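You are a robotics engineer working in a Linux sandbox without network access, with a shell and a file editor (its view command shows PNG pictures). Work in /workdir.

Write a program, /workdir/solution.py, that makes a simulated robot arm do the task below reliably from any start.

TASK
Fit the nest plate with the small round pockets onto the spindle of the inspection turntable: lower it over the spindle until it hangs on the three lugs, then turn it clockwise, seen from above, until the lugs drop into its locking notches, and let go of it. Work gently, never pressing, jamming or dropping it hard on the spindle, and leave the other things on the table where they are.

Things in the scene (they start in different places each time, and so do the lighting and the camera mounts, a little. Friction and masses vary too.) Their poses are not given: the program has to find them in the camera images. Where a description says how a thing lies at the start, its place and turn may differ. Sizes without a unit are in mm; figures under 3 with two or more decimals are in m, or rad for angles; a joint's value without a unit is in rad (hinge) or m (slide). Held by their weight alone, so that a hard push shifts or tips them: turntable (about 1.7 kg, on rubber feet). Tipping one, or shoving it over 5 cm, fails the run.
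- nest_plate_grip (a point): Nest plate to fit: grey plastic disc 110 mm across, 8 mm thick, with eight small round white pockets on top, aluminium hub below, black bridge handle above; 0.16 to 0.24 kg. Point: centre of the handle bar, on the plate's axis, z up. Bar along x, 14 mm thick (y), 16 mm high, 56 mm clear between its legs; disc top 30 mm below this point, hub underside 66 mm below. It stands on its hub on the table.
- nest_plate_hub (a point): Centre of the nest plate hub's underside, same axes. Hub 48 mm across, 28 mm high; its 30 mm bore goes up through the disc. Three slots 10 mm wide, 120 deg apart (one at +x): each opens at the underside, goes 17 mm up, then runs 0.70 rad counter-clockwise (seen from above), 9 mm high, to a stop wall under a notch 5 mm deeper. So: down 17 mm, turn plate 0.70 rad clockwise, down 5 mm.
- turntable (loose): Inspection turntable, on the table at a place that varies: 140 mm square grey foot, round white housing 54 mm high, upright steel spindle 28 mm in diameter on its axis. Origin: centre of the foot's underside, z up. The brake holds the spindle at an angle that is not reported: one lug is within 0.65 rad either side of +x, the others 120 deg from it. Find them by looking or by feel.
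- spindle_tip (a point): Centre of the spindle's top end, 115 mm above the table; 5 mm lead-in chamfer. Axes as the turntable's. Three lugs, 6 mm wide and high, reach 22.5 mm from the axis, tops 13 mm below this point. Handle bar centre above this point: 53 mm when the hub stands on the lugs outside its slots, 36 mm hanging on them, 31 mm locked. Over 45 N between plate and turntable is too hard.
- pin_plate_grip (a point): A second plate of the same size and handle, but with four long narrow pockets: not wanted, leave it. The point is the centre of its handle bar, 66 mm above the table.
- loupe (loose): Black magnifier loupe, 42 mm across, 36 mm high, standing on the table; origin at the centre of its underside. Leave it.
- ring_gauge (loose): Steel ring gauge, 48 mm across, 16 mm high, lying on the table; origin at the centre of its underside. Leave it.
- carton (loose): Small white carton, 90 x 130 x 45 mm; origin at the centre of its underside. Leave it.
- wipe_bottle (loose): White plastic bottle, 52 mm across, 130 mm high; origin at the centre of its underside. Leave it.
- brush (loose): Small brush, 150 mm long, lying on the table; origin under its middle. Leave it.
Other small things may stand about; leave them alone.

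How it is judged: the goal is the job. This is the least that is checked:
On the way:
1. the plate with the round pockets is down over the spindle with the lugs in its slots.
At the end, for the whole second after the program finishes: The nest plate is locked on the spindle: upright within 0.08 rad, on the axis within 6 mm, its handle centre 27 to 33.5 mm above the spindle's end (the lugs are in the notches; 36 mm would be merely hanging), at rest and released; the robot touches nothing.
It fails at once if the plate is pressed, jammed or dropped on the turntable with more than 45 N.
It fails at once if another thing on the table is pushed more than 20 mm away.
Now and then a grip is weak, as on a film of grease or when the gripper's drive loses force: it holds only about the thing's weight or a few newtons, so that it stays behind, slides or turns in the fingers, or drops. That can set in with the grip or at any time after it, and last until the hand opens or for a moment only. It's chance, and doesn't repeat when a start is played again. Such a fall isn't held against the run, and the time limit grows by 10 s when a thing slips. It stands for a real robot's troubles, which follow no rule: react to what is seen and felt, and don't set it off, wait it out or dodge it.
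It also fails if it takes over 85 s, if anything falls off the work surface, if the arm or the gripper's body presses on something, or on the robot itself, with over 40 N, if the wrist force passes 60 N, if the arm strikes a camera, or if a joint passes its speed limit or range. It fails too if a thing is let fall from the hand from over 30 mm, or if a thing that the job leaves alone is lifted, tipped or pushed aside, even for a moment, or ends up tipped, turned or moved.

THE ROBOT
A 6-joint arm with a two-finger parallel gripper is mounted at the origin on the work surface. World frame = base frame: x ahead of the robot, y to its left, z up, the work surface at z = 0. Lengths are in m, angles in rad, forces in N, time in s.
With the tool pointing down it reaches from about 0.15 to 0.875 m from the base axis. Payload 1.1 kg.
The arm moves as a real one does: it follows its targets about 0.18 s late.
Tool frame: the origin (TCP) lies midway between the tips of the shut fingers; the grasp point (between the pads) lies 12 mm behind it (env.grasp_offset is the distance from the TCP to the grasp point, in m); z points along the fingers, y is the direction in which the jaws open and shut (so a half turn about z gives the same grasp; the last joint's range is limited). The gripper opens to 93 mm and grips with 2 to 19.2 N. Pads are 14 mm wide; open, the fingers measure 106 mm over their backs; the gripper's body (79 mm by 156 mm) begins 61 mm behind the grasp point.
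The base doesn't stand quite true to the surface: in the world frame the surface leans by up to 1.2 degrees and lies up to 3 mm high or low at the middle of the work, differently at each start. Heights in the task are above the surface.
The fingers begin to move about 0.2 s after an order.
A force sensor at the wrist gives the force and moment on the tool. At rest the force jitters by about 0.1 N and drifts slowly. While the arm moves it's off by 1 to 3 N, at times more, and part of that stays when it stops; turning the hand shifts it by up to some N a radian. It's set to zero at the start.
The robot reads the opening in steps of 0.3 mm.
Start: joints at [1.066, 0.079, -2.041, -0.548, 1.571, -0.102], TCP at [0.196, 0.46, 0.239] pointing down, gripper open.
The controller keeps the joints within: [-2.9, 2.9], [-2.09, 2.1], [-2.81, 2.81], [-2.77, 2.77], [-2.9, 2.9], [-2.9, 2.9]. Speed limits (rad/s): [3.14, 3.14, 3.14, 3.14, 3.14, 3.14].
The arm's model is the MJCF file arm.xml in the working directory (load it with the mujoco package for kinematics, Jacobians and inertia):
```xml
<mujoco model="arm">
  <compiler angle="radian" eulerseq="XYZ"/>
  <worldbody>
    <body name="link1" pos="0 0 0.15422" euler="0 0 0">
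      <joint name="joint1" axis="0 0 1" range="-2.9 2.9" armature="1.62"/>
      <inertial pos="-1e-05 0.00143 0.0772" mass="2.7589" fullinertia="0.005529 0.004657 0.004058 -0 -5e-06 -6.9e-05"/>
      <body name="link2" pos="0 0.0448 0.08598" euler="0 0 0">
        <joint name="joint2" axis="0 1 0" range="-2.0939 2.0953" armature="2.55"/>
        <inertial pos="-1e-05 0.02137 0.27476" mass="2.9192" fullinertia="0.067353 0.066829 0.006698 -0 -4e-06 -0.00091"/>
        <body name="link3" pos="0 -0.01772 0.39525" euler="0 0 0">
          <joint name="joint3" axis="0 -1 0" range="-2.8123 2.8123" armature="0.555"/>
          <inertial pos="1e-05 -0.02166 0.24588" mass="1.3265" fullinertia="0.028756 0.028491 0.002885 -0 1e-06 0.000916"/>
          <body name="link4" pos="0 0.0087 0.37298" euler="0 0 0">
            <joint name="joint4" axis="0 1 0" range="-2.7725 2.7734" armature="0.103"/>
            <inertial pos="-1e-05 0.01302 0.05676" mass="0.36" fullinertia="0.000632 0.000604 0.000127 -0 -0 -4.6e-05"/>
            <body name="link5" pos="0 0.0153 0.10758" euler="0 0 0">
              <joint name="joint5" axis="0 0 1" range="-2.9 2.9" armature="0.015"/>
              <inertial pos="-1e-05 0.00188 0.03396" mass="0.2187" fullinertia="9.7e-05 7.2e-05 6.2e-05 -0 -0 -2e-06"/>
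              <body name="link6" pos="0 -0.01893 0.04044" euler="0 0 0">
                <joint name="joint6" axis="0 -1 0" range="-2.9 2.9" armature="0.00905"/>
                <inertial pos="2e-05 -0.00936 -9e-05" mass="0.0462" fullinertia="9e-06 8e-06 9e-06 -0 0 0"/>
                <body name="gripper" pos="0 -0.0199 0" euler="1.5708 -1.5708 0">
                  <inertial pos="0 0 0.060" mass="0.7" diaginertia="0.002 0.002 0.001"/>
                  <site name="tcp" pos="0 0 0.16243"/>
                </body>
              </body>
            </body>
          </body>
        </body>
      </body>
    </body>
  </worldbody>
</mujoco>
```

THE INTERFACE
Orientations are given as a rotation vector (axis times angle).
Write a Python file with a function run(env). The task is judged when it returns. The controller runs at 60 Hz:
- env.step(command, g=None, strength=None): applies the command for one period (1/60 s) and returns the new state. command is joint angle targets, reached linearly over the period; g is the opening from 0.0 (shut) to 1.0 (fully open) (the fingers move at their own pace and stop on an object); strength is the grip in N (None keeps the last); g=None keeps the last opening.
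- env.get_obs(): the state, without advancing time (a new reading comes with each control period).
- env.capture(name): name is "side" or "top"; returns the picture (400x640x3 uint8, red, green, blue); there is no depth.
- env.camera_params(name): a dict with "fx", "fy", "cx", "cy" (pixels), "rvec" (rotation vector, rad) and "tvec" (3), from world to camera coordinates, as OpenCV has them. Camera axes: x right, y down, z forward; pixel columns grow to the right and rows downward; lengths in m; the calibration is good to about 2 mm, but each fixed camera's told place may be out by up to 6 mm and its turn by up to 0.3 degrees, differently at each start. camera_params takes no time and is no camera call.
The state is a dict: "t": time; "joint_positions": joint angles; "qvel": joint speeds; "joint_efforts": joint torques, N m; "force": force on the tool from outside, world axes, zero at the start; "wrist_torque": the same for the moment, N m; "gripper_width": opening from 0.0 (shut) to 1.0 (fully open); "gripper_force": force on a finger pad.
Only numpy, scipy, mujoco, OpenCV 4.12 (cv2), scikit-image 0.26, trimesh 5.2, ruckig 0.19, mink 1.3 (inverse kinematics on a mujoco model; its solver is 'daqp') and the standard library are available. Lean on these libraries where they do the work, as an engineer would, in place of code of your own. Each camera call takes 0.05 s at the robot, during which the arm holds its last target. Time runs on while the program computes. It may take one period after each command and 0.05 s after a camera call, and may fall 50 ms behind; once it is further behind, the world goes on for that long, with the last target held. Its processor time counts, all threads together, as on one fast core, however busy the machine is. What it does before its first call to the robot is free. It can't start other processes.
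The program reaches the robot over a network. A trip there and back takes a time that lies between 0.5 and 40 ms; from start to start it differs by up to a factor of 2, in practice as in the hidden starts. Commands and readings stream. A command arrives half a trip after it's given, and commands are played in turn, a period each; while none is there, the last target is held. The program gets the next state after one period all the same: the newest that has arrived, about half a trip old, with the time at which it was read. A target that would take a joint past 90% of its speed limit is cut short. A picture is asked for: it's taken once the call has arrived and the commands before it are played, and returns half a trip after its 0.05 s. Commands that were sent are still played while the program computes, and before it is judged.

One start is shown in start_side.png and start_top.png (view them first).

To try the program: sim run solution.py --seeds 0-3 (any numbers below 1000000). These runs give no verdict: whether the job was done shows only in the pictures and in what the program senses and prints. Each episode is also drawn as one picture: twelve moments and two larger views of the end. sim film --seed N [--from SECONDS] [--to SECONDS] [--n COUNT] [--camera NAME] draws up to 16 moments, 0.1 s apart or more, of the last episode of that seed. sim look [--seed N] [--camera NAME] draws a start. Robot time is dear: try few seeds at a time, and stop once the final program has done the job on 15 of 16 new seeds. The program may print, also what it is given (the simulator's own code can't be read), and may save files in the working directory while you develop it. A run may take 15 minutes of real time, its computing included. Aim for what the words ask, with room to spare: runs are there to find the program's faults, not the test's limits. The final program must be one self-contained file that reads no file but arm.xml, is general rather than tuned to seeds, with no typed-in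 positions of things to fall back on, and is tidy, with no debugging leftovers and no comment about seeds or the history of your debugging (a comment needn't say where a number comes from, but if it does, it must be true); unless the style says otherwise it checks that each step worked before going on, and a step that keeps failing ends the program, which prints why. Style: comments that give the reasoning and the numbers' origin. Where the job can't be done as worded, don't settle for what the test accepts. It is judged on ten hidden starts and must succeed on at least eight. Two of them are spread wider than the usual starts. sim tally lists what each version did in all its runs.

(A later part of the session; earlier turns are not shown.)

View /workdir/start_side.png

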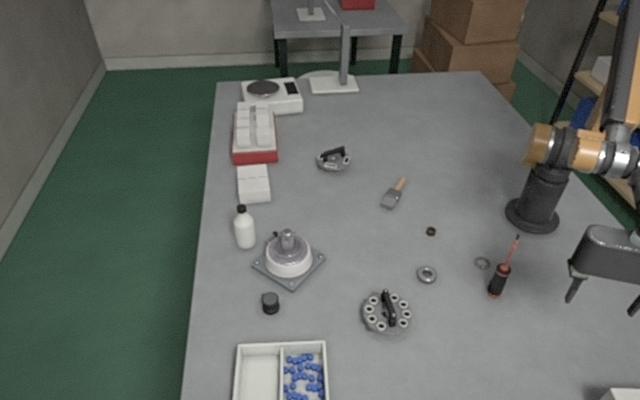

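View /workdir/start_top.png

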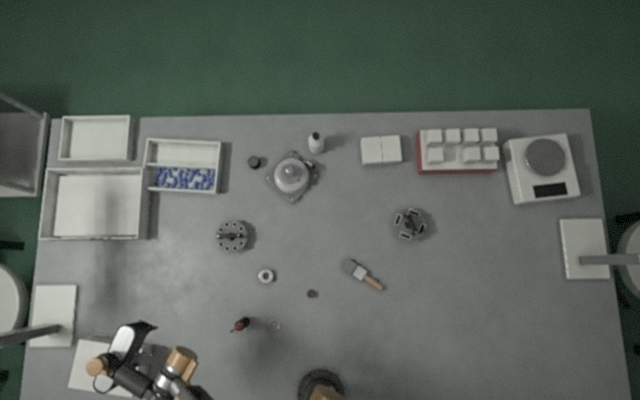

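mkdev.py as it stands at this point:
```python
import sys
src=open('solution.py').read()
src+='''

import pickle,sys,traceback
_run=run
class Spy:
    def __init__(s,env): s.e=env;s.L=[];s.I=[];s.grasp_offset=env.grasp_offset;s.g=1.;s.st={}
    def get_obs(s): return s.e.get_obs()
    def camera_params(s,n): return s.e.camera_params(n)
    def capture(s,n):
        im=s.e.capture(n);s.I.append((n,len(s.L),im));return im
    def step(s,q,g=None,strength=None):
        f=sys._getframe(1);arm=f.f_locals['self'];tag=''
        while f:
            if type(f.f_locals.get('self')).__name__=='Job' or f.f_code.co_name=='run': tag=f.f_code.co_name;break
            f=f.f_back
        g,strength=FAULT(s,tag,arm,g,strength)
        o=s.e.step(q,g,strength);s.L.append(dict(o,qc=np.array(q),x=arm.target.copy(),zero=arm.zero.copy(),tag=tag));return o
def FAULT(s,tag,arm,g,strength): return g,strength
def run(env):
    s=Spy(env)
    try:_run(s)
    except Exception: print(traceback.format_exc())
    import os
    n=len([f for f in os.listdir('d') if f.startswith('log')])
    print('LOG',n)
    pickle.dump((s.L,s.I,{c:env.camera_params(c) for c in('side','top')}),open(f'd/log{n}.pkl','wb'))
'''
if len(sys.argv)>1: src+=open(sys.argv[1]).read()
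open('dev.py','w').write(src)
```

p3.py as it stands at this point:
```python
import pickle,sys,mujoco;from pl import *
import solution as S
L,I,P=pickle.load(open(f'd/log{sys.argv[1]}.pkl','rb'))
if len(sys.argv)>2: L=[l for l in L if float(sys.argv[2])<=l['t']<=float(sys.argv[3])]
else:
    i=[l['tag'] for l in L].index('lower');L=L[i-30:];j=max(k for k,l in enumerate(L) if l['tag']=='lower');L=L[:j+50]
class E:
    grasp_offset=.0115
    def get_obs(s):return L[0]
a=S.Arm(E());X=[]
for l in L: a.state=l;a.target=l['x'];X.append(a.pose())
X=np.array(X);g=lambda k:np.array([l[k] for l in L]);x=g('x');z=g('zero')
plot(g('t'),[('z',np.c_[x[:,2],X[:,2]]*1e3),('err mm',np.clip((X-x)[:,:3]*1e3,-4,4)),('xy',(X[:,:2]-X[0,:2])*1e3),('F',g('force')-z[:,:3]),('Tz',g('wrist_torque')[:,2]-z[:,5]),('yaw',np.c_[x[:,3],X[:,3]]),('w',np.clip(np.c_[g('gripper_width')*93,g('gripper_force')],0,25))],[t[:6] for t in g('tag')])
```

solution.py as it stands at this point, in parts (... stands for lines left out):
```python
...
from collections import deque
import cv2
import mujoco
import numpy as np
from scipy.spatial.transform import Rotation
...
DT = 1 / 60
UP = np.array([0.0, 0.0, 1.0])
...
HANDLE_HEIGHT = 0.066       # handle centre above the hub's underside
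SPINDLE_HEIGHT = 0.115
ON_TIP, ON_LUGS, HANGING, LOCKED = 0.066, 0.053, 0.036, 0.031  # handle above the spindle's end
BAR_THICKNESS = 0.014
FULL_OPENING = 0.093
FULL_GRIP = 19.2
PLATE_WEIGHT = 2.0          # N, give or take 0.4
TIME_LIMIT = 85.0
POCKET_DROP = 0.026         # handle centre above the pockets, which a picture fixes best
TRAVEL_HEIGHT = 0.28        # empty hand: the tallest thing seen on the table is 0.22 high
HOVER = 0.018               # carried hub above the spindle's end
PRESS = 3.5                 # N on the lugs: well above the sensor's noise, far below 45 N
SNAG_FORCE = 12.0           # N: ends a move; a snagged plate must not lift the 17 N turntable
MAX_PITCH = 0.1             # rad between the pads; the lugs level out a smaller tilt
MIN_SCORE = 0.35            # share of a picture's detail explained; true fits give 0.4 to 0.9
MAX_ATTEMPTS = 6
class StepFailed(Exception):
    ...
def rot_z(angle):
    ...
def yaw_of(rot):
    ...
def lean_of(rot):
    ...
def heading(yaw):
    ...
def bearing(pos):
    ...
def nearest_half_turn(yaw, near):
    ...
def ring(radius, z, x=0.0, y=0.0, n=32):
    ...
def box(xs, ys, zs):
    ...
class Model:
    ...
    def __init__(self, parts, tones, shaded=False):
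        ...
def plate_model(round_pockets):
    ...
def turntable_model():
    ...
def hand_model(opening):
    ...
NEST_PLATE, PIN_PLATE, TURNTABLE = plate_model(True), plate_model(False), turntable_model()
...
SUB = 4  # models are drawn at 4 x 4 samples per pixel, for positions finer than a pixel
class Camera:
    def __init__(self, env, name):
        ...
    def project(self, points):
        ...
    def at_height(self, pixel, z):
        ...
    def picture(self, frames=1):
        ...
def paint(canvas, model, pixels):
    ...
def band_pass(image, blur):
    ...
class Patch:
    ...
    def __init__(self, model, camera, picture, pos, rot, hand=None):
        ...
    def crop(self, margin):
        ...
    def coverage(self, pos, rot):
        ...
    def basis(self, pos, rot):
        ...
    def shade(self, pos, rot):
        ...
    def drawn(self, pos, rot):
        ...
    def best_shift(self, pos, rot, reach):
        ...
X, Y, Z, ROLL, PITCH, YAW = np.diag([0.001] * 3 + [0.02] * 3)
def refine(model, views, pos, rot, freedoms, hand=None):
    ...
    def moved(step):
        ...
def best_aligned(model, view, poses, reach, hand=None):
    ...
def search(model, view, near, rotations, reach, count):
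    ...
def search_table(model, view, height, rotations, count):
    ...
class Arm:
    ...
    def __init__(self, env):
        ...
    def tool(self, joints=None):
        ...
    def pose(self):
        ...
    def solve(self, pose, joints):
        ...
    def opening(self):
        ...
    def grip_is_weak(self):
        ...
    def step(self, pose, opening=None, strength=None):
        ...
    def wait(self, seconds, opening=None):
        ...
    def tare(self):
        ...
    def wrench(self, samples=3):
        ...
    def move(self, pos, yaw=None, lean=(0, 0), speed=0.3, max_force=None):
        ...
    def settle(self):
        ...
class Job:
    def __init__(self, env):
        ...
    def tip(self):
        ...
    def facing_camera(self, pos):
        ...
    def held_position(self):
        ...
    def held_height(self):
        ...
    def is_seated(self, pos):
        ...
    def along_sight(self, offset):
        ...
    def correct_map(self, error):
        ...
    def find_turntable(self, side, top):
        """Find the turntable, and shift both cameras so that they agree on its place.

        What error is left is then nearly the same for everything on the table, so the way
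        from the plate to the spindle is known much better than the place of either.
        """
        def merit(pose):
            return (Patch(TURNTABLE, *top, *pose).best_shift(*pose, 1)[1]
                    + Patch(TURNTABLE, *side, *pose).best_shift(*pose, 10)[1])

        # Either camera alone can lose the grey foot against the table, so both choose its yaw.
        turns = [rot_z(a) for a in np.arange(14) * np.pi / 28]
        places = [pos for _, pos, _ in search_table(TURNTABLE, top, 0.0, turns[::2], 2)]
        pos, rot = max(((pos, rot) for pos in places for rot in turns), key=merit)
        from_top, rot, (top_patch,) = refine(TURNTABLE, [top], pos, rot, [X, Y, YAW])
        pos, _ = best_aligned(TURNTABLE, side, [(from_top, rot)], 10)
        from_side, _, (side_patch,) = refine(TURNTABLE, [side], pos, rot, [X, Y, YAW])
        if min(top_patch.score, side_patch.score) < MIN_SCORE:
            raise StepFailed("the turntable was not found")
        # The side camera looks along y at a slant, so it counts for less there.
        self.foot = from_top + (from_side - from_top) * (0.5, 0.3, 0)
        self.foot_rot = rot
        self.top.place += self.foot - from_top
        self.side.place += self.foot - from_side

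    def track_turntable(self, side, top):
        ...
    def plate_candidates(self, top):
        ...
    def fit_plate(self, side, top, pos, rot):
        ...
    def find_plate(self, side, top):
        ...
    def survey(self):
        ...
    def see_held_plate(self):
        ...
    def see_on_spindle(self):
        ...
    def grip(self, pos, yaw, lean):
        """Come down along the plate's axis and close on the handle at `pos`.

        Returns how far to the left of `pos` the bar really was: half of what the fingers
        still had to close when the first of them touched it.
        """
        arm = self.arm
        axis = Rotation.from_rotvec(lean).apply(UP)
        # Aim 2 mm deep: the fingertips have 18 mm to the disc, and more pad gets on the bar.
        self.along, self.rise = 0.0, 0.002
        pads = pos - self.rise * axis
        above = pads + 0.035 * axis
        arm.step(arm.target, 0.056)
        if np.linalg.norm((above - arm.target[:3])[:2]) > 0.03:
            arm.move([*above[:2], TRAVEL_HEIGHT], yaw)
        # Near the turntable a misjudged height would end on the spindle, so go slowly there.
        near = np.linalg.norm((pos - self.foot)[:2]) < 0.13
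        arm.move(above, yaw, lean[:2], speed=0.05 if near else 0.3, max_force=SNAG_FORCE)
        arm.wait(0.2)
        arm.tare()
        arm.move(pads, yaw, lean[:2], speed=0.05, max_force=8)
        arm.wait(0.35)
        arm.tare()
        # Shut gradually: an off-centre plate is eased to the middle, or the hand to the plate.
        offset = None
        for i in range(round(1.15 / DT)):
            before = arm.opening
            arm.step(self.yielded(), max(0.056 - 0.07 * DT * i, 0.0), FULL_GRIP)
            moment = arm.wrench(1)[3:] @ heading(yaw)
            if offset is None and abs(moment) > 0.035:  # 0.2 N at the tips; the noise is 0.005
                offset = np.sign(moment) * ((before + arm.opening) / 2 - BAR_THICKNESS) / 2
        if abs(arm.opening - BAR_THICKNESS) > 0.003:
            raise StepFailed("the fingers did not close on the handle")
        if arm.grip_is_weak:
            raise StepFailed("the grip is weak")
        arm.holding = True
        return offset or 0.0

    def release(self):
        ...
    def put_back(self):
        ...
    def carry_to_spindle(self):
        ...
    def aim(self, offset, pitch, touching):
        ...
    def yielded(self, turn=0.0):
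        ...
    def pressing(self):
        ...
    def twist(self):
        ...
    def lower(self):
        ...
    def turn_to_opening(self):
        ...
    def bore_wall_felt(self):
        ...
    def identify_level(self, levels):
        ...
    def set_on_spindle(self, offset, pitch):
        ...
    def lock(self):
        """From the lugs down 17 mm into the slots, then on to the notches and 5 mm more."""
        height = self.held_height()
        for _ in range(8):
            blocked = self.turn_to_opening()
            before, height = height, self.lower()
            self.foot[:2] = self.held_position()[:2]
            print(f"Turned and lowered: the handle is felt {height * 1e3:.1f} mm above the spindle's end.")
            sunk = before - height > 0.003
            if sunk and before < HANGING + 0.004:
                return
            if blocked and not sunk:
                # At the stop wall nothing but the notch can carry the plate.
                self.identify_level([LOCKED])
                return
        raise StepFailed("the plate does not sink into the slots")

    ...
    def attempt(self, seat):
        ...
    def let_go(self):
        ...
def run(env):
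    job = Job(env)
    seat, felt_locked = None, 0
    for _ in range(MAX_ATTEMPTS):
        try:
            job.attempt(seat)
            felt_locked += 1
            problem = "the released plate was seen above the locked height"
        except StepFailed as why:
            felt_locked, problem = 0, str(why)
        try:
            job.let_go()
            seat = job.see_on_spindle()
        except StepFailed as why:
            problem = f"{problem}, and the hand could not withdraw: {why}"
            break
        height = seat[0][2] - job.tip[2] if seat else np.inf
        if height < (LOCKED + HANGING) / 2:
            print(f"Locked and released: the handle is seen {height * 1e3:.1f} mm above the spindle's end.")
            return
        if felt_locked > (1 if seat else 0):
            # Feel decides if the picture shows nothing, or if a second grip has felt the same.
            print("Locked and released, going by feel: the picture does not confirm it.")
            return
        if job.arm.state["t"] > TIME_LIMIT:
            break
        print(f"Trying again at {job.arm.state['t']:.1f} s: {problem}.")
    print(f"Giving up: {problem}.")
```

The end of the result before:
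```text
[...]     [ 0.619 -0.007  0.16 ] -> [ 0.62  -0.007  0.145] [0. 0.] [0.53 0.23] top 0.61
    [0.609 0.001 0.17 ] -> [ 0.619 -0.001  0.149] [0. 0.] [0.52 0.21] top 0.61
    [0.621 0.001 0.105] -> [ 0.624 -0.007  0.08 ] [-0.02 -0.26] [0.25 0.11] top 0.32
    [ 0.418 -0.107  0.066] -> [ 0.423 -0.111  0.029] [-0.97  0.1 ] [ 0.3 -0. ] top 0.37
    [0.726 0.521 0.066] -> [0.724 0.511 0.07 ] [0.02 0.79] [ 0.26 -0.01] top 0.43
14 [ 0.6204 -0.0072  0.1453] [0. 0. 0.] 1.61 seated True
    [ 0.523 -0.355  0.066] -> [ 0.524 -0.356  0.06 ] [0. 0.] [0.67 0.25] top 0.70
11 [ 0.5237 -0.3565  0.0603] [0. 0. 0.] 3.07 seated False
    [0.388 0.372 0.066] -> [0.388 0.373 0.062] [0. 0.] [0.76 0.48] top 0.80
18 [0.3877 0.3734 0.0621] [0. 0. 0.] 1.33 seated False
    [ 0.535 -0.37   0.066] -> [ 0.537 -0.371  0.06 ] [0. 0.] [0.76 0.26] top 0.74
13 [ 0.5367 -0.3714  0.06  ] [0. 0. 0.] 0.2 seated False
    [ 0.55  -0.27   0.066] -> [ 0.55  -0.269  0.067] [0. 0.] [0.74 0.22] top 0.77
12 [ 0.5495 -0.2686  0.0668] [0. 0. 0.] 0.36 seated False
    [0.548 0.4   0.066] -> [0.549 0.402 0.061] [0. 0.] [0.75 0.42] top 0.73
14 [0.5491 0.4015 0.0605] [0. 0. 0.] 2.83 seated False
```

```bash
cd /workdir; . ./ft.sh; ft drop carry_to_spindle 1.3 10; md5sum solution.py; sim run solution.py --seeds 200-215 | grep -v 'printed\|drawn' | sed "s/ mm above the spindle's end.//; s/Turned and lowered: the handle is//; s/(forces.*limit)//; s/, [0-9.]* s of it.*)/)/" | awk '/^seed/{printf "\n"}{printf "%s",$0}' | tr -s ' '; sim tally | tail -2
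```

```text
=== drop carry_to_spindle 1.3 10
seed 10: ran (39.16 s, 0.89 s of it while the program computed)
  peaks (forces smoothed over 0.04 s; joint_speed as a share of its limit): {'wrist_N': 4.17, 'joint_speed': 0.7}
  printed:
    FAULT at 8.2 [ 0.531 -0.299  0.196  0.174  0.001  0.002]
    Trying again at 10.4 s: the plate slipped out of the fingers.
    Turned and lowered: the handle is felt 35.8 mm above the spindle's end.
    Turned and lowered: the handle is felt 30.7 mm above the spindle's end.
    Locked and released: the handle is seen 29.5 mm above the spindle's end.
    LOG 24
1 run
bea029fadb7b40deff4e59861230be4f  solution.py

seed 200: ran (23.32 s) peaks : {'wrist_N': 4.47, 'joint_speed': 0.7} felt 31.0 Locked and released: the handle is seen 31.8
seed 201: ran (22.78 s) peaks : {'wrist_N': 4.65, 'joint_speed': 0.7} felt 31.0 Locked and released: the handle is seen 32.2
seed 202: ran (27.13 s) peaks : {'wrist_N': 4.71, 'joint_speed': 0.7} felt 36.0 felt 30.9 Locked and released: the handle is seen 30.7
seed 203: ran (22.93 s) peaks : {'wrist_N': 3.11, 'joint_speed': 0.7} felt 30.8 Locked and released: the handle is seen 31.3
seed 204: ran (22.19 s) peaks : {'wrist_N': 3.45, 'joint_speed': 0.7} felt 30.9 Locked and released: the handle is seen 31.9
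seed 205: ran (27.84 s) peaks : {'wrist_N': 4.27, 'joint_speed': 0.7} felt 35.9 felt 30.9 Locked and released: the handle is seen 29.7
seed 206: ran (30.74 s) peaks : {'wrist_N': 4.18, 'joint_speed': 0.7} felt 36.1 felt 31.1 Locked and released: the handle is seen 32.1
seed 207: ran (26.47 s) peaks : {'wrist_N': 3.61, 'joint_speed': 0.7} felt 36.1 felt 34.9 felt 30.9 Locked and released: the handle is seen 29.6
seed 208: ran (29.12 s) peaks : {'wrist_N': 4.42, 'joint_speed': 0.7} felt 36.4 felt 31.4 Locked and released: the handle is seen 32.2
seed 209: ran (27.39 s) peaks : {'wrist_N': 4.16, 'joint_speed': 0.7} felt 36.1 felt 31.3 Locked and released: the handle is seen 30.0
seed 210: ran (26.76 s) peaks : {'wrist_N': 4.53, 'joint_speed': 0.7} felt 36.0 felt 31.0 Locked and released: the handle is seen 32.1
seed 211: ran (26.91 s) peaks : {'wrist_N': 3.52, 'joint_speed': 0.7} felt 35.8 felt 30.8 Locked and released: the handle is seen 32.8
seed 212: ran (24.13 s) peaks : {'wrist_N': 5.28, 'joint_speed': 0.7} felt 36.0 felt 31.2 Locked and released: the handle is seen 30.7
seed 213: ran (37.9 s) peaks : {'wrist_N': 12.01, 'joint_speed': 0.72} While putting the plate back: the hand met something on its way Trying again at 7.3 s: the hand met something on its way. Trying again at 12.4 s: the hand met something on its way. Trying again at 17.0 s: the hand met something on its way. Trying again at 23.6 s: the hand met something on its way. Trying again at 30.2 s: the hand met something on its way. Trying again at 36.6 s: the hand met something on its way. Giving up: the hand met something on its way.
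seed 214: ran (27.52 s) peaks : {'wrist_N': 4.21, 'joint_speed': 0.7} felt 35.8 felt 30.8 Locked and released: the handle is seen 32.0
seed 215: ran (27.99 s) peaks : {'wrist_N': 4.38, 'joint_speed': 0.7} felt 35.7 felt 30.7 Locked and released: the handle is seen 32.016 runversion 21, dev.py: 1 runs, on seeds 10; peak wrist force 4 N, highest fall 95 mm, largest shift of a thing to be left alone 0 mm
version 22, solution.py as it stands: 16 runs, on seeds 200-215; peak wrist force 12 N, highest fall 0 mm, largest shift of a thing to be left alone 0 mm
```

```bash
cd /workdir; sim film --seed 213 --from 3 --to 13 --n 16; cp $(ls -t pics/film_*_213.png | head -1) d/f1.png; cp $(ls -t pics/part_*213.png | head -1) d/f2.png; python mkdev.py; sim run dev.py --seeds 213; python p3.py 25 2 18
```

View /workdir/d/f1.png

View /workdir/d/p.png

```text
picture: /workdir/pics/part_1_213.png
seed 213: ran (42.54 s, 1.6 s of it while the program computed)
  peaks (forces smoothed over 0.04 s; joint_speed as a share of its limit): {'wrist_N': 12.01, 'joint_speed': 0.71}
  printed:
    While putting the plate back: the hand met something on its way
    Trying again at 7.3 s: the hand met something on its way.
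    Trying again at 14.3 s: the hand met something on its way.
    Trying again at 21.2 s: the hand met something on its way.
    Trying again at 27.9 s: the hand met something on its way.
    Trying again at 34.7 s: the hand met something on its way.
    Trying again at 41.2 s: the hand met something on its way.
    Giving up: the hand met something on its way.
    LOG 25
seed 213 drawn, picture: /workdir/pics/film_103_213.png
1 run
```

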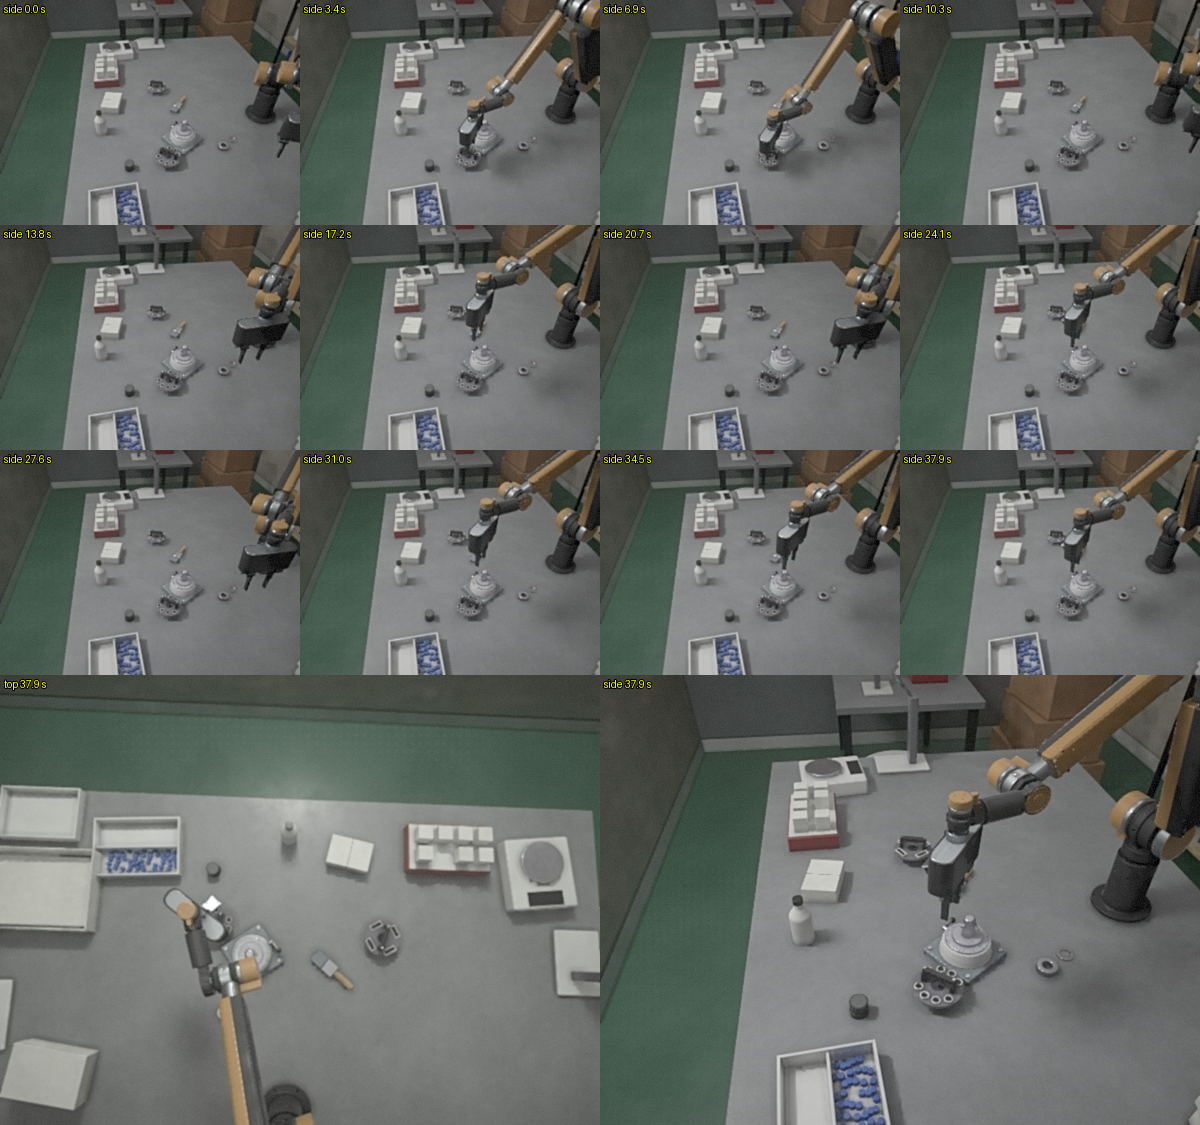

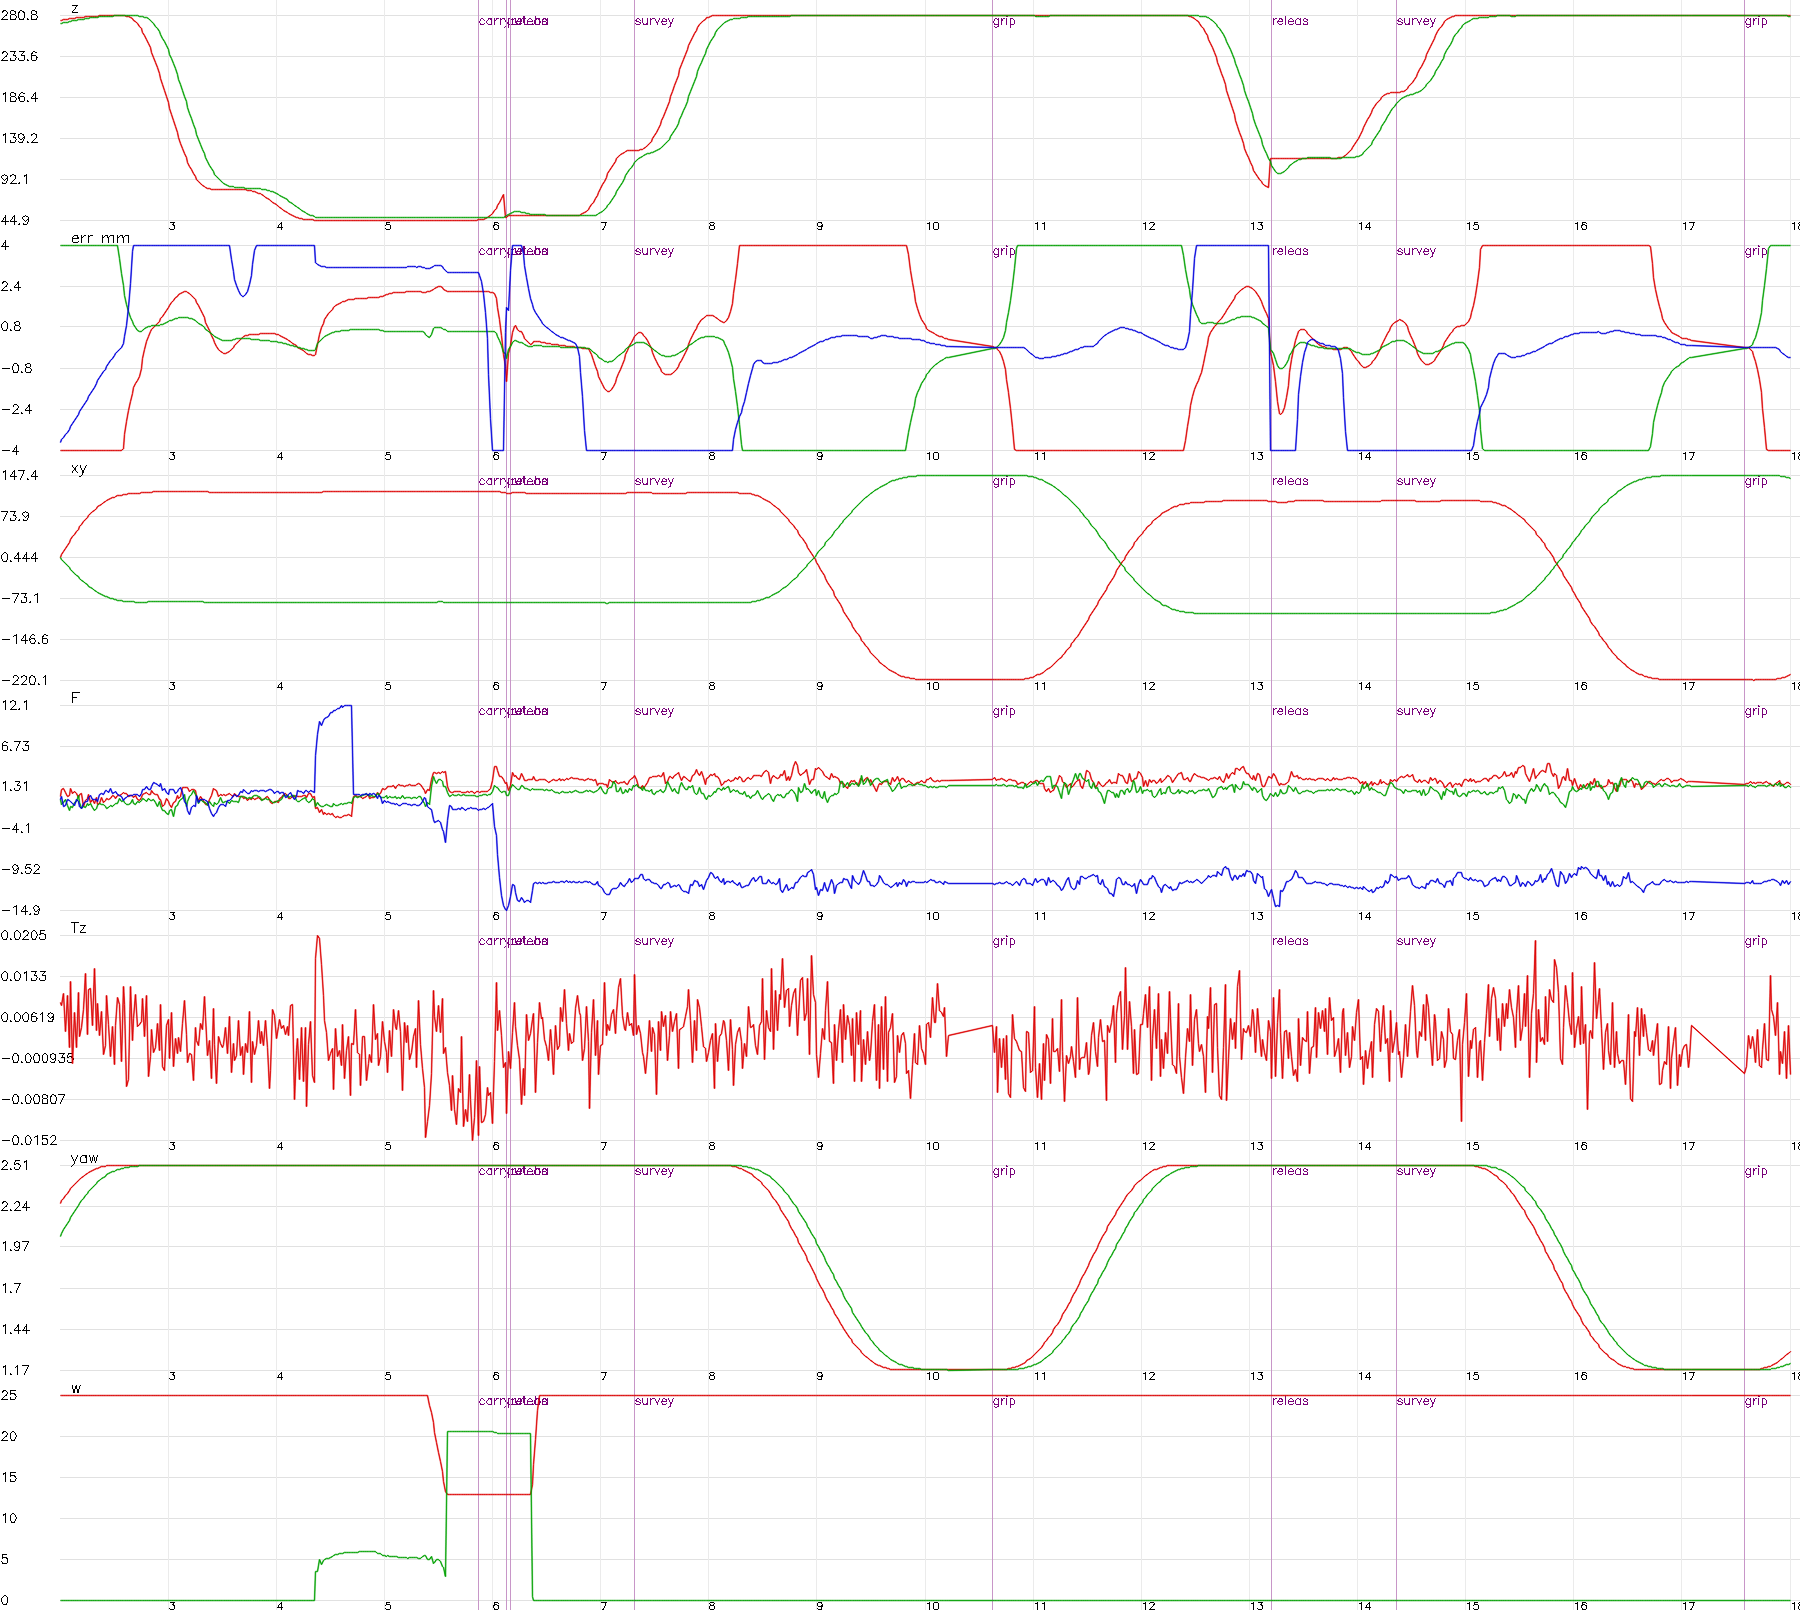

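```bash
cd /workdir; cat > rp2.py <<'E'
import numpy as np,pickle,cv2,solution as S
L,I,P=pickle.load(open('d/log25.pkl','rb'))
r0=S.refine
def rf(m,v,p,r,f,h=None):
    o=r0(m,v,p,r,f,h);print({id(S.NEST_PLATE):'nest',id(S.PIN_PLATE):'pin',id(S.TURNTABLE):'tt'}[id(m)],v[0][0].name,p.round(4),o[0].round(4),round(S.yaw_of(o[1]),2),round(o[2][0].score,2));return o
S.refine=rf
class E:
    grasp_offset=.0115;k=0
    def get_obs(s):return L[0]
    def camera_params(s,n):return P[n]
    def capture(s,n):return [i[2] for i in I if i[0]==n and i[1]==s.k][-1]
j=S.Job(E());p,R=j.survey();print(p)
o=[]
for c in(j.side,j.top):
    u=c.project((p+j.foot)/2).round();im=cv2.resize(cv2.getRectSubPix(E().capture(c.name),(110,110),tuple(u+.5)),None,fx=8,fy=8,interpolation=cv2.INTER_CUBIC)
    for m,pp,rr in((S.NEST_PLATE,p,R),(S.TURNTABLE,j.foot,j.foot_rot)):
        for q in (c.project(m.points@rr.T+pp)-u+54.5)*8: cv2.circle(im,tuple(q.astype(int).tolist()),1,(255,0,0),-1)
    o.append(im)
cv2.imwrite('d/z.png',np.hstack(o)[...,::-1])
E
OMP_NUM_THREADS=1 python rp2.py
```

View /workdir/d/z.png

```text
tt top [0.4425 0.12   0.    ] [0.4396 0.1201 0.    ] 0.6 0.59
tt side [0.4345 0.1102 0.    ] [0.4366 0.1113 0.    ] 0.6 0.41
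nest top [0.53  0.235 0.066] [0.53   0.2346 0.066 ] 2.51 0.74
nest side [0.5329 0.2389 0.072 ] [0.5325 0.2378 0.072 ] 2.5 0.76
nest top [0.5299 0.2344 0.0671] [0.5299 0.2343 0.0671] 2.51 0.74
nest side [0.5325 0.2378 0.072 ] [0.5325 0.2378 0.072 ] 2.51 0.76
pin top [0.5299 0.2344 0.0671] [0.5294 0.2336 0.0671] 2.51 0.43
pin side [0.5325 0.2378 0.072 ] [0.5323 0.2386 0.072 ] 2.51 0.28
[0.52993223 0.23436357 0.06709663]
```

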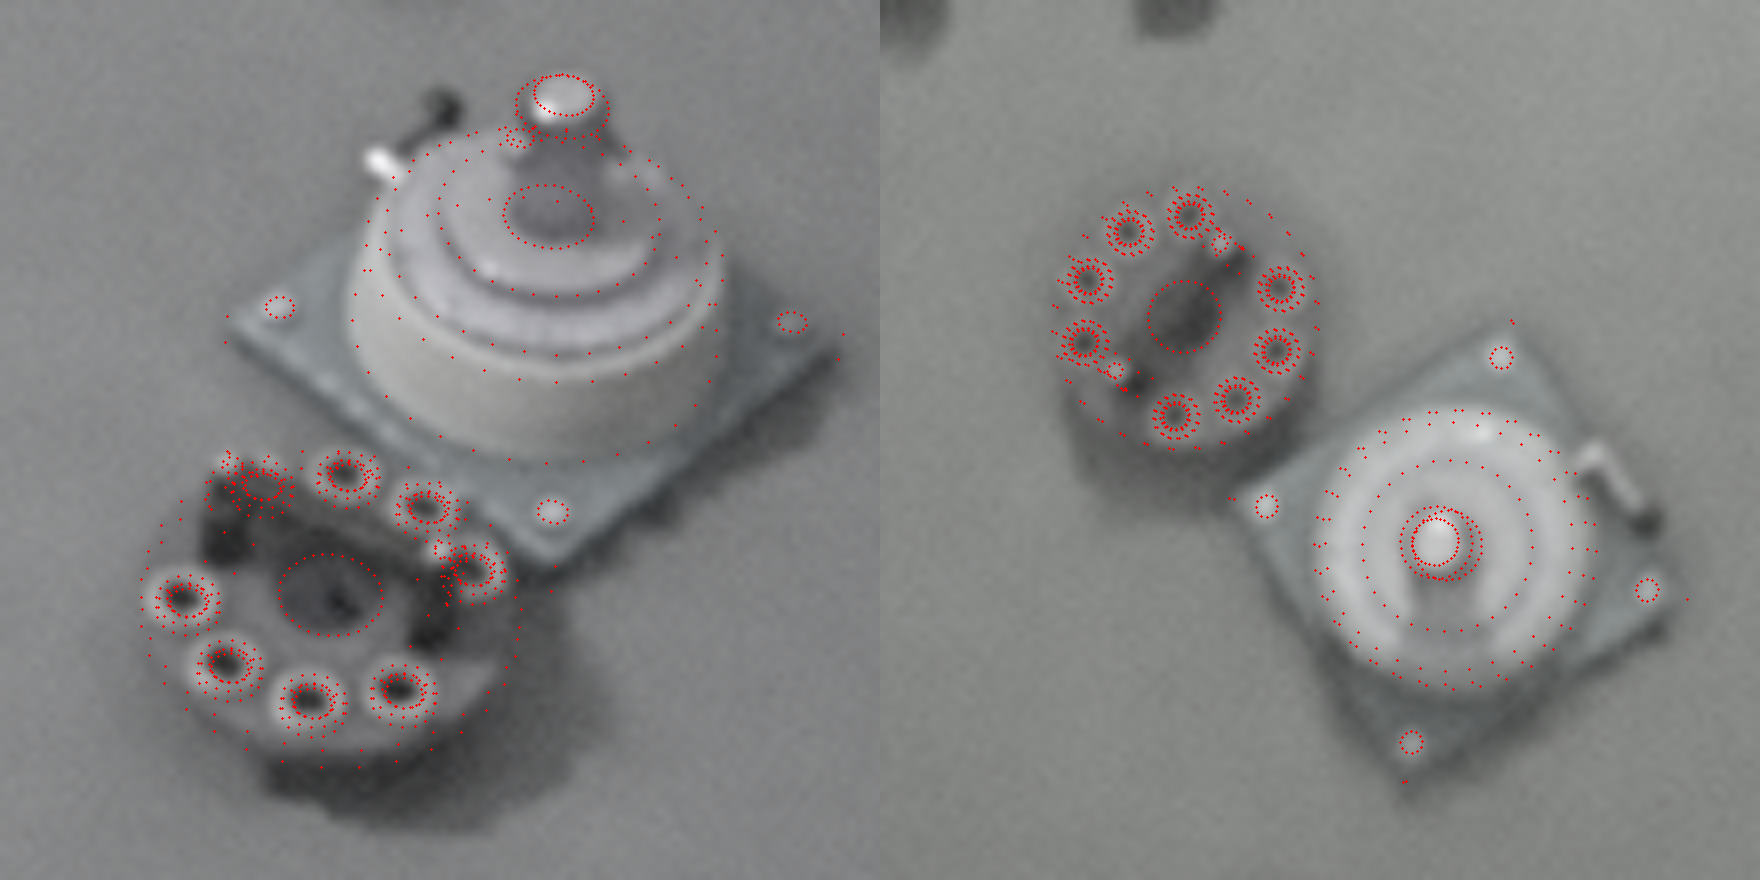

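```bash
cd /workdir; sed -i 's/    def capture(s,n):return .*/    def capture(s,n):\n        s.c=getattr(s,"c",0)+1;return [i[2] for i in I if i[0]==n and i[1]==s.k][s.c%2]/' rp2.py; cat >> rp2.py <<'E'
j=S.Job(E());side=(j.side,j.side.picture(2))
for a in(.5,.56,.6,.617,.67):
    p=np.array([.44,.12,0]);P_=S.Patch(S.TURNTABLE,*side,p,S.rot_z(a));print(a,P_.best_shift(p,S.rot_z(a),10),P_.best_shift(p,S.rot_z(a),3))
E
OMP_NUM_THREADS=1 python rp2.py
```

View /workdir/d/z.png

```text
tt top [ 0.8725 -0.2225  0.    ] [ 0.8749 -0.2201  0.    ] 1.35 0.46
tt side [ 0.8731 -0.2498 -0.    ] [ 0.8726 -0.2507 -0.    ] 1.34 0.44
nest top [0.53   0.2275 0.066 ] [0.5303 0.2278 0.066 ] 2.51 0.75
nest side [0.5286 0.2395 0.054 ] [0.5284 0.239  0.054 ] 2.5 0.75
nest top [0.5321 0.2314 0.0469] [0.5322 0.2313 0.0469] 2.5 0.73
nest side [0.5284 0.239  0.054 ] [0.5284 0.239  0.054 ] 2.5 0.74
pin top [0.5321 0.2314 0.0469] [0.5315 0.2308 0.0469] 2.5 0.42
pin side [0.5284 0.239  0.054 ] [0.5282 0.2397 0.054 ] 2.5 0.27
[0.532141   0.23138015 0.04688459]
0.5 (array([ 1, -4]), np.float64(0.3431796593825317)) (array([ 2, -3]), np.float64(0.3225247121320433))
0.56 (array([ 1, -3]), np.float64(0.4026927679018869)) (array([ 1, -3]), np.float64(0.40269214102941014))
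0.6 (array([ 1, -3]), np.float64(0.42320958329645747)) (array([ 1, -3]), np.float64(0.4232089424184088))
0.617 (array([ 1, -3]), np.float64(0.40789565380202764)) (array([ 1, -3]), np.float64(0.40789503231627644))
0.67 (array([ 1, -4]), np.float64(0.34992571914300963)) (array([ 1, -3]), np.float64(0.3279238527645202))
```

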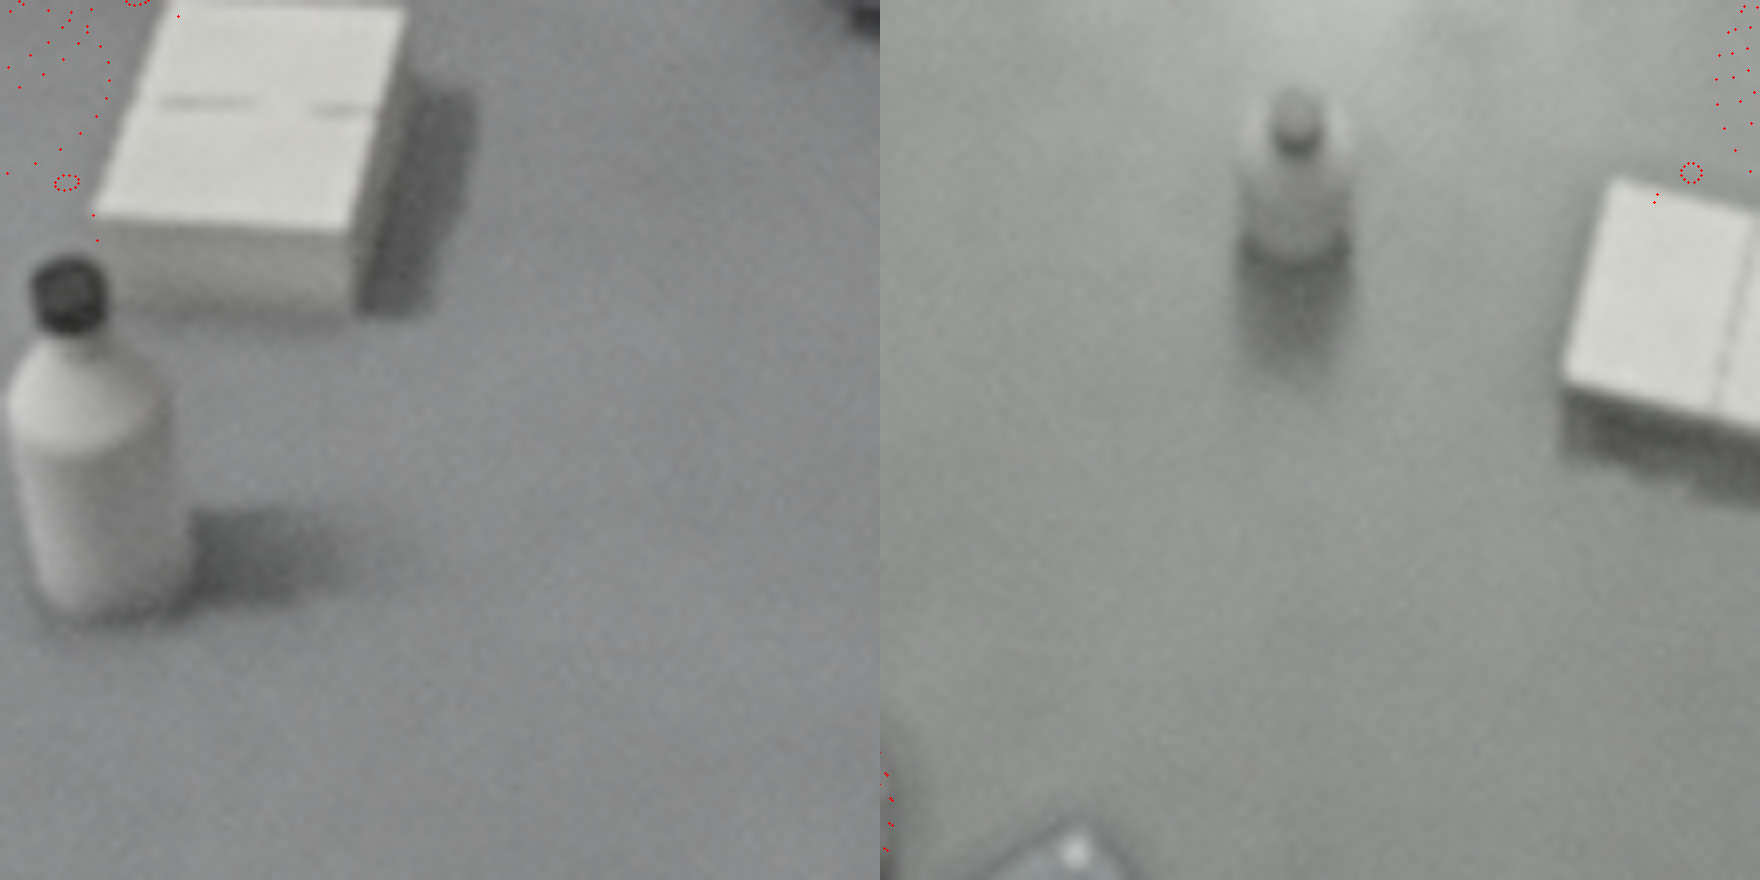

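```bash
cd /workdir; cp solution.py d/v22.py; python - <<'E'
s=open('solution.py').read()
def rep(a,b):
    global s
    assert s.count(a)==1,a;s=s.replace(a,b)
rep('''        places = [pos for _, pos, _ in search_table(TURNTABLE, top, 0.0, turns[::2], 2)]
        pos, rot = max(((pos, rot) for pos in places for rot in turns), key=merit)
''','''        places = search_table(TURNTABLE, top, 0.0, turns[::2], 2)
        _, pos, rot = max(((match, pos, rot) for match, pos, _ in places for rot in turns),
                          key=lambda candidate: merit(*candidate))
''')
rep('''        def merit(pose):
            return (Patch(TURNTABLE, *top, *pose).best_shift(*pose, 1)[1]
''','''        def merit(match, *pose):
            # With free brightnesses any strong edge fits in part, so the template's match,
            # which insists on a bright housing, counts as much as the two fits together.
            return (2 * match + Patch(TURNTABLE, *top, *pose).best_shift(*pose, 1)[1]
''')
rep('''        near = np.linalg.norm((pos - self.foot)[:2]) < 0.13
''','''        near = np.linalg.norm((pos - self.foot)[:2]) < 0.13
        arm.tare()
''')
rep('''        arm.wait(0.35)
        arm.tare()
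''','''        arm.wait(0.35)
        if np.linalg.norm(arm.wrench(12)[:3]) > 4:
            raise StepFailed("the open fingers landed on something")
        arm.tare()
''')
open('solution.py','w').write(s)
E
cat > off5.py <<'E'
import pickle,glob,numpy as np,solution as S
from solution import *
D=[]
for f in sorted(glob.glob('d/cap*.pkl')):
    d=pickle.load(open(f,'rb'));D.append((f,d['obs'],{c:d[c][:2] for c in('side','top')},{c:d[c+'_p'] for c in('side','top')}))
L,I,P=pickle.load(open('d/log25.pkl','rb'));D.append(('213',L[0],{c:[i[2] for i in I if i[0]==c][:2] for c in P},P))
M=[]
for f,o,im,P in D:
    class E:
        grasp_offset=.0115;c=0
        def get_obs(s):return o
        def camera_params(s,n):return P[n]
        def capture(s,n):s.c+=1;return im[n][s.c%2]
    j=Job(E());side,top=((c,c.picture(2)) for c in(j.side,j.top));turns=[rot_z(a) for a in np.arange(14)*np.pi/28]
    m=[(round(t,2),max(Patch(TURNTABLE,*top,p,r).best_shift(p,r,1)[1]+Patch(TURNTABLE,*side,p,r).best_shift(p,r,10)[1] for r in turns)) for t,p,_ in search_table(TURNTABLE,top,0.,turns[::2],4)]
    p,R=j.survey();M.append((round(2*m[0][0]+m[0][1]-max(2*a+b for a,b in m[1:]),2),round(m[0][1]-max(b for a,b in m[1:]),2),f,j.foot.round(2).tolist(),round(p[2],3)))
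for x in sorted(M)[:6]:print(x)
print(M[-1],min(x[4] for x in M),max(x[4] for x in M),np.min([x[3] for x in M],0),np.max([x[3] for x in M],0))
E
OMP_NUM_THREADS=1 python off5.py; sim run solution.py --seeds 213
```

```text
(np.float64(0.4), np.float64(-0.0), '213', [0.44, 0.12, 0.0], np.float64(0.067))
(np.float64(0.47), np.float64(0.19), 'd/cap30.pkl', [0.67, 0.12, 0.0], np.float64(0.07))
(np.float64(0.49), np.float64(0.11), 'd/cap5.pkl', [0.67, 0.14, 0.0], np.float64(0.066))
(np.float64(0.52), np.float64(0.08), 'd/cap33.pkl', [0.62, 0.08, 0.0], np.float64(0.07))
(np.float64(0.69), np.float64(0.29), 'd/cap25.pkl', [0.6, -0.09, 0.0], np.float64(0.06))
(np.float64(0.74), np.float64(0.26), 'd/cap12.pkl', [0.54, -0.06, 0.0], np.float64(0.069))
(np.float64(0.4), np.float64(-0.0), '213', [0.44, 0.12, 0.0], np.float64(0.067)) 0.053 0.08 [ 0.44 -0.11  0.  ] [0.69 0.15 0.  ]
seed 213: ran (24.99 s, 0.52 s of it while the program computed)
  peaks (forces smoothed over 0.04 s; joint_speed as a share of its limit): {'wrist_N': 4.21, 'joint_speed': 0.71}
  printed:
    Turned and lowered: the handle is felt 36.0 mm above the spindle's end.
    Turned and lowered: the handle is felt 31.1 mm above the spindle's end.
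    Locked and released: the handle is seen 32.1 mm above the spindle's end.
seed 213 drawn, picture: /workdir/pics/film_104_213.png
1 run
```

```bash
cd /workdir; md5sum solution.py; sim run solution.py --seeds 300-315 | grep -v 'printed\|drawn' | sed "s/ mm above the spindle's end.//; s/Turned and lowered: the handle is//; s/(forces.*limit)//; s/, [0-9.]* s of it.*)/)/" | awk '/^seed/{printf "\n"}{printf "%s",$0}' | tr -s ' '; echo; sim tally | tail -3; grep -n "DBG\|seed" solution.py; awk 'length>110' solution.py
```

```text
b792fc2cfad74bb32619deaa9f5944ec  solution.py

seed 300: ran (27.99 s) peaks : {'wrist_N': 4.18, 'joint_speed': 0.7} felt 35.9 felt 30.9 Locked and released: the handle is seen 30.9
seed 301: ran (28.07 s) peaks : {'wrist_N': 4.47, 'joint_speed': 0.7} felt 36.4 felt 35.2 felt 31.4 Locked and released: the handle is seen 31.1
seed 302: ran (28.11 s) peaks : {'wrist_N': 3.64, 'joint_speed': 0.7} felt 36.1 felt 31.2 Locked and released: the handle is seen 32.6
seed 303: ran (21.92 s) peaks : {'wrist_N': 5.13, 'joint_speed': 0.7} felt 35.6 felt 30.9 Locked and released: the handle is seen 31.2
seed 304: ran (39.03 s) peaks : {'wrist_N': 4.4, 'joint_speed': 0.7} Trying again at 8.2 s: the grip is weak. felt 35.9 felt 30.8 Locked and released: the handle is seen 31.6
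seed 305: ran (25.98 s) peaks : {'wrist_N': 4.84, 'joint_speed': 0.7} felt 35.9 felt 31.1 Locked and released: the handle is seen 30.7
seed 306: ran (24.47 s) peaks : {'wrist_N': 5.77, 'joint_speed': 0.7} felt 35.9 felt 30.8 Locked and released: the handle is seen 30.8
seed 307: ran (25.93 s) peaks : {'wrist_N': 5.16, 'joint_speed': 0.7} felt 35.9 felt 30.8 Locked and released: the handle is seen 29.7
seed 308: ran (24.82 s) peaks : {'wrist_N': 4.22, 'joint_speed': 0.71} felt 36.2 felt 31.3 Locked and released: the handle is seen 31.1
seed 309: ran (25.62 s) peaks : {'wrist_N': 4.12, 'joint_speed': 0.7} felt 36.1 felt 31.1 Locked and released: the handle is seen 32.1
seed 310: ran (24.92 s) peaks : {'wrist_N': 4.51, 'joint_speed': 0.7} felt 36.0 felt 31.0 Locked and released: the handle is seen 29.6
seed 311: ran (27.25 s) peaks : {'wrist_N': 3.61, 'joint_speed': 0.7} felt 36.0 felt 30.9 Locked and released: the handle is seen 29.8
seed 312: ran (28.39 s) peaks : {'wrist_N': 6.61, 'joint_speed': 0.7} felt 36.0 felt 31.1 Locked and released: the handle is seen 31.7
seed 313: ran (30.39 s) peaks : {'wrist_N': 5.53, 'joint_speed': 0.7} felt 36.0 felt 31.1 Locked and released: the handle is seen 30.4
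seed 314: ran (29.02 s) peaks : {'wrist_N': 4.58, 'joint_speed': 0.7} Trying again at 14.2 s: the grip went weak. felt 35.9 felt 30.9 Locked and released: the handle is seen 30.1
seed 315: ran (25.74 s) peaks : {'wrist_N': 4.9, 'joint_speed': 0.7} felt 35.9 felt 31.0 Locked and released: the handle is seen 31.116 run
version 22, solution.py: 16 runs, on seeds 200-215; peak wrist force 12 N, highest fall 0 mm, largest shift of a thing to be left alone 0 mm
version 23, dev.py: 1 runs, on seeds 213; peak wrist force 12 N, highest fall 1 mm, largest shift of a thing to be left alone 0 mm
version 24, solution.py as it stands: 17 runs, on seeds 213,300-315; peak wrist force 7 N, highest fall 0 mm, largest shift of a thing to be left alone 0 mm
```

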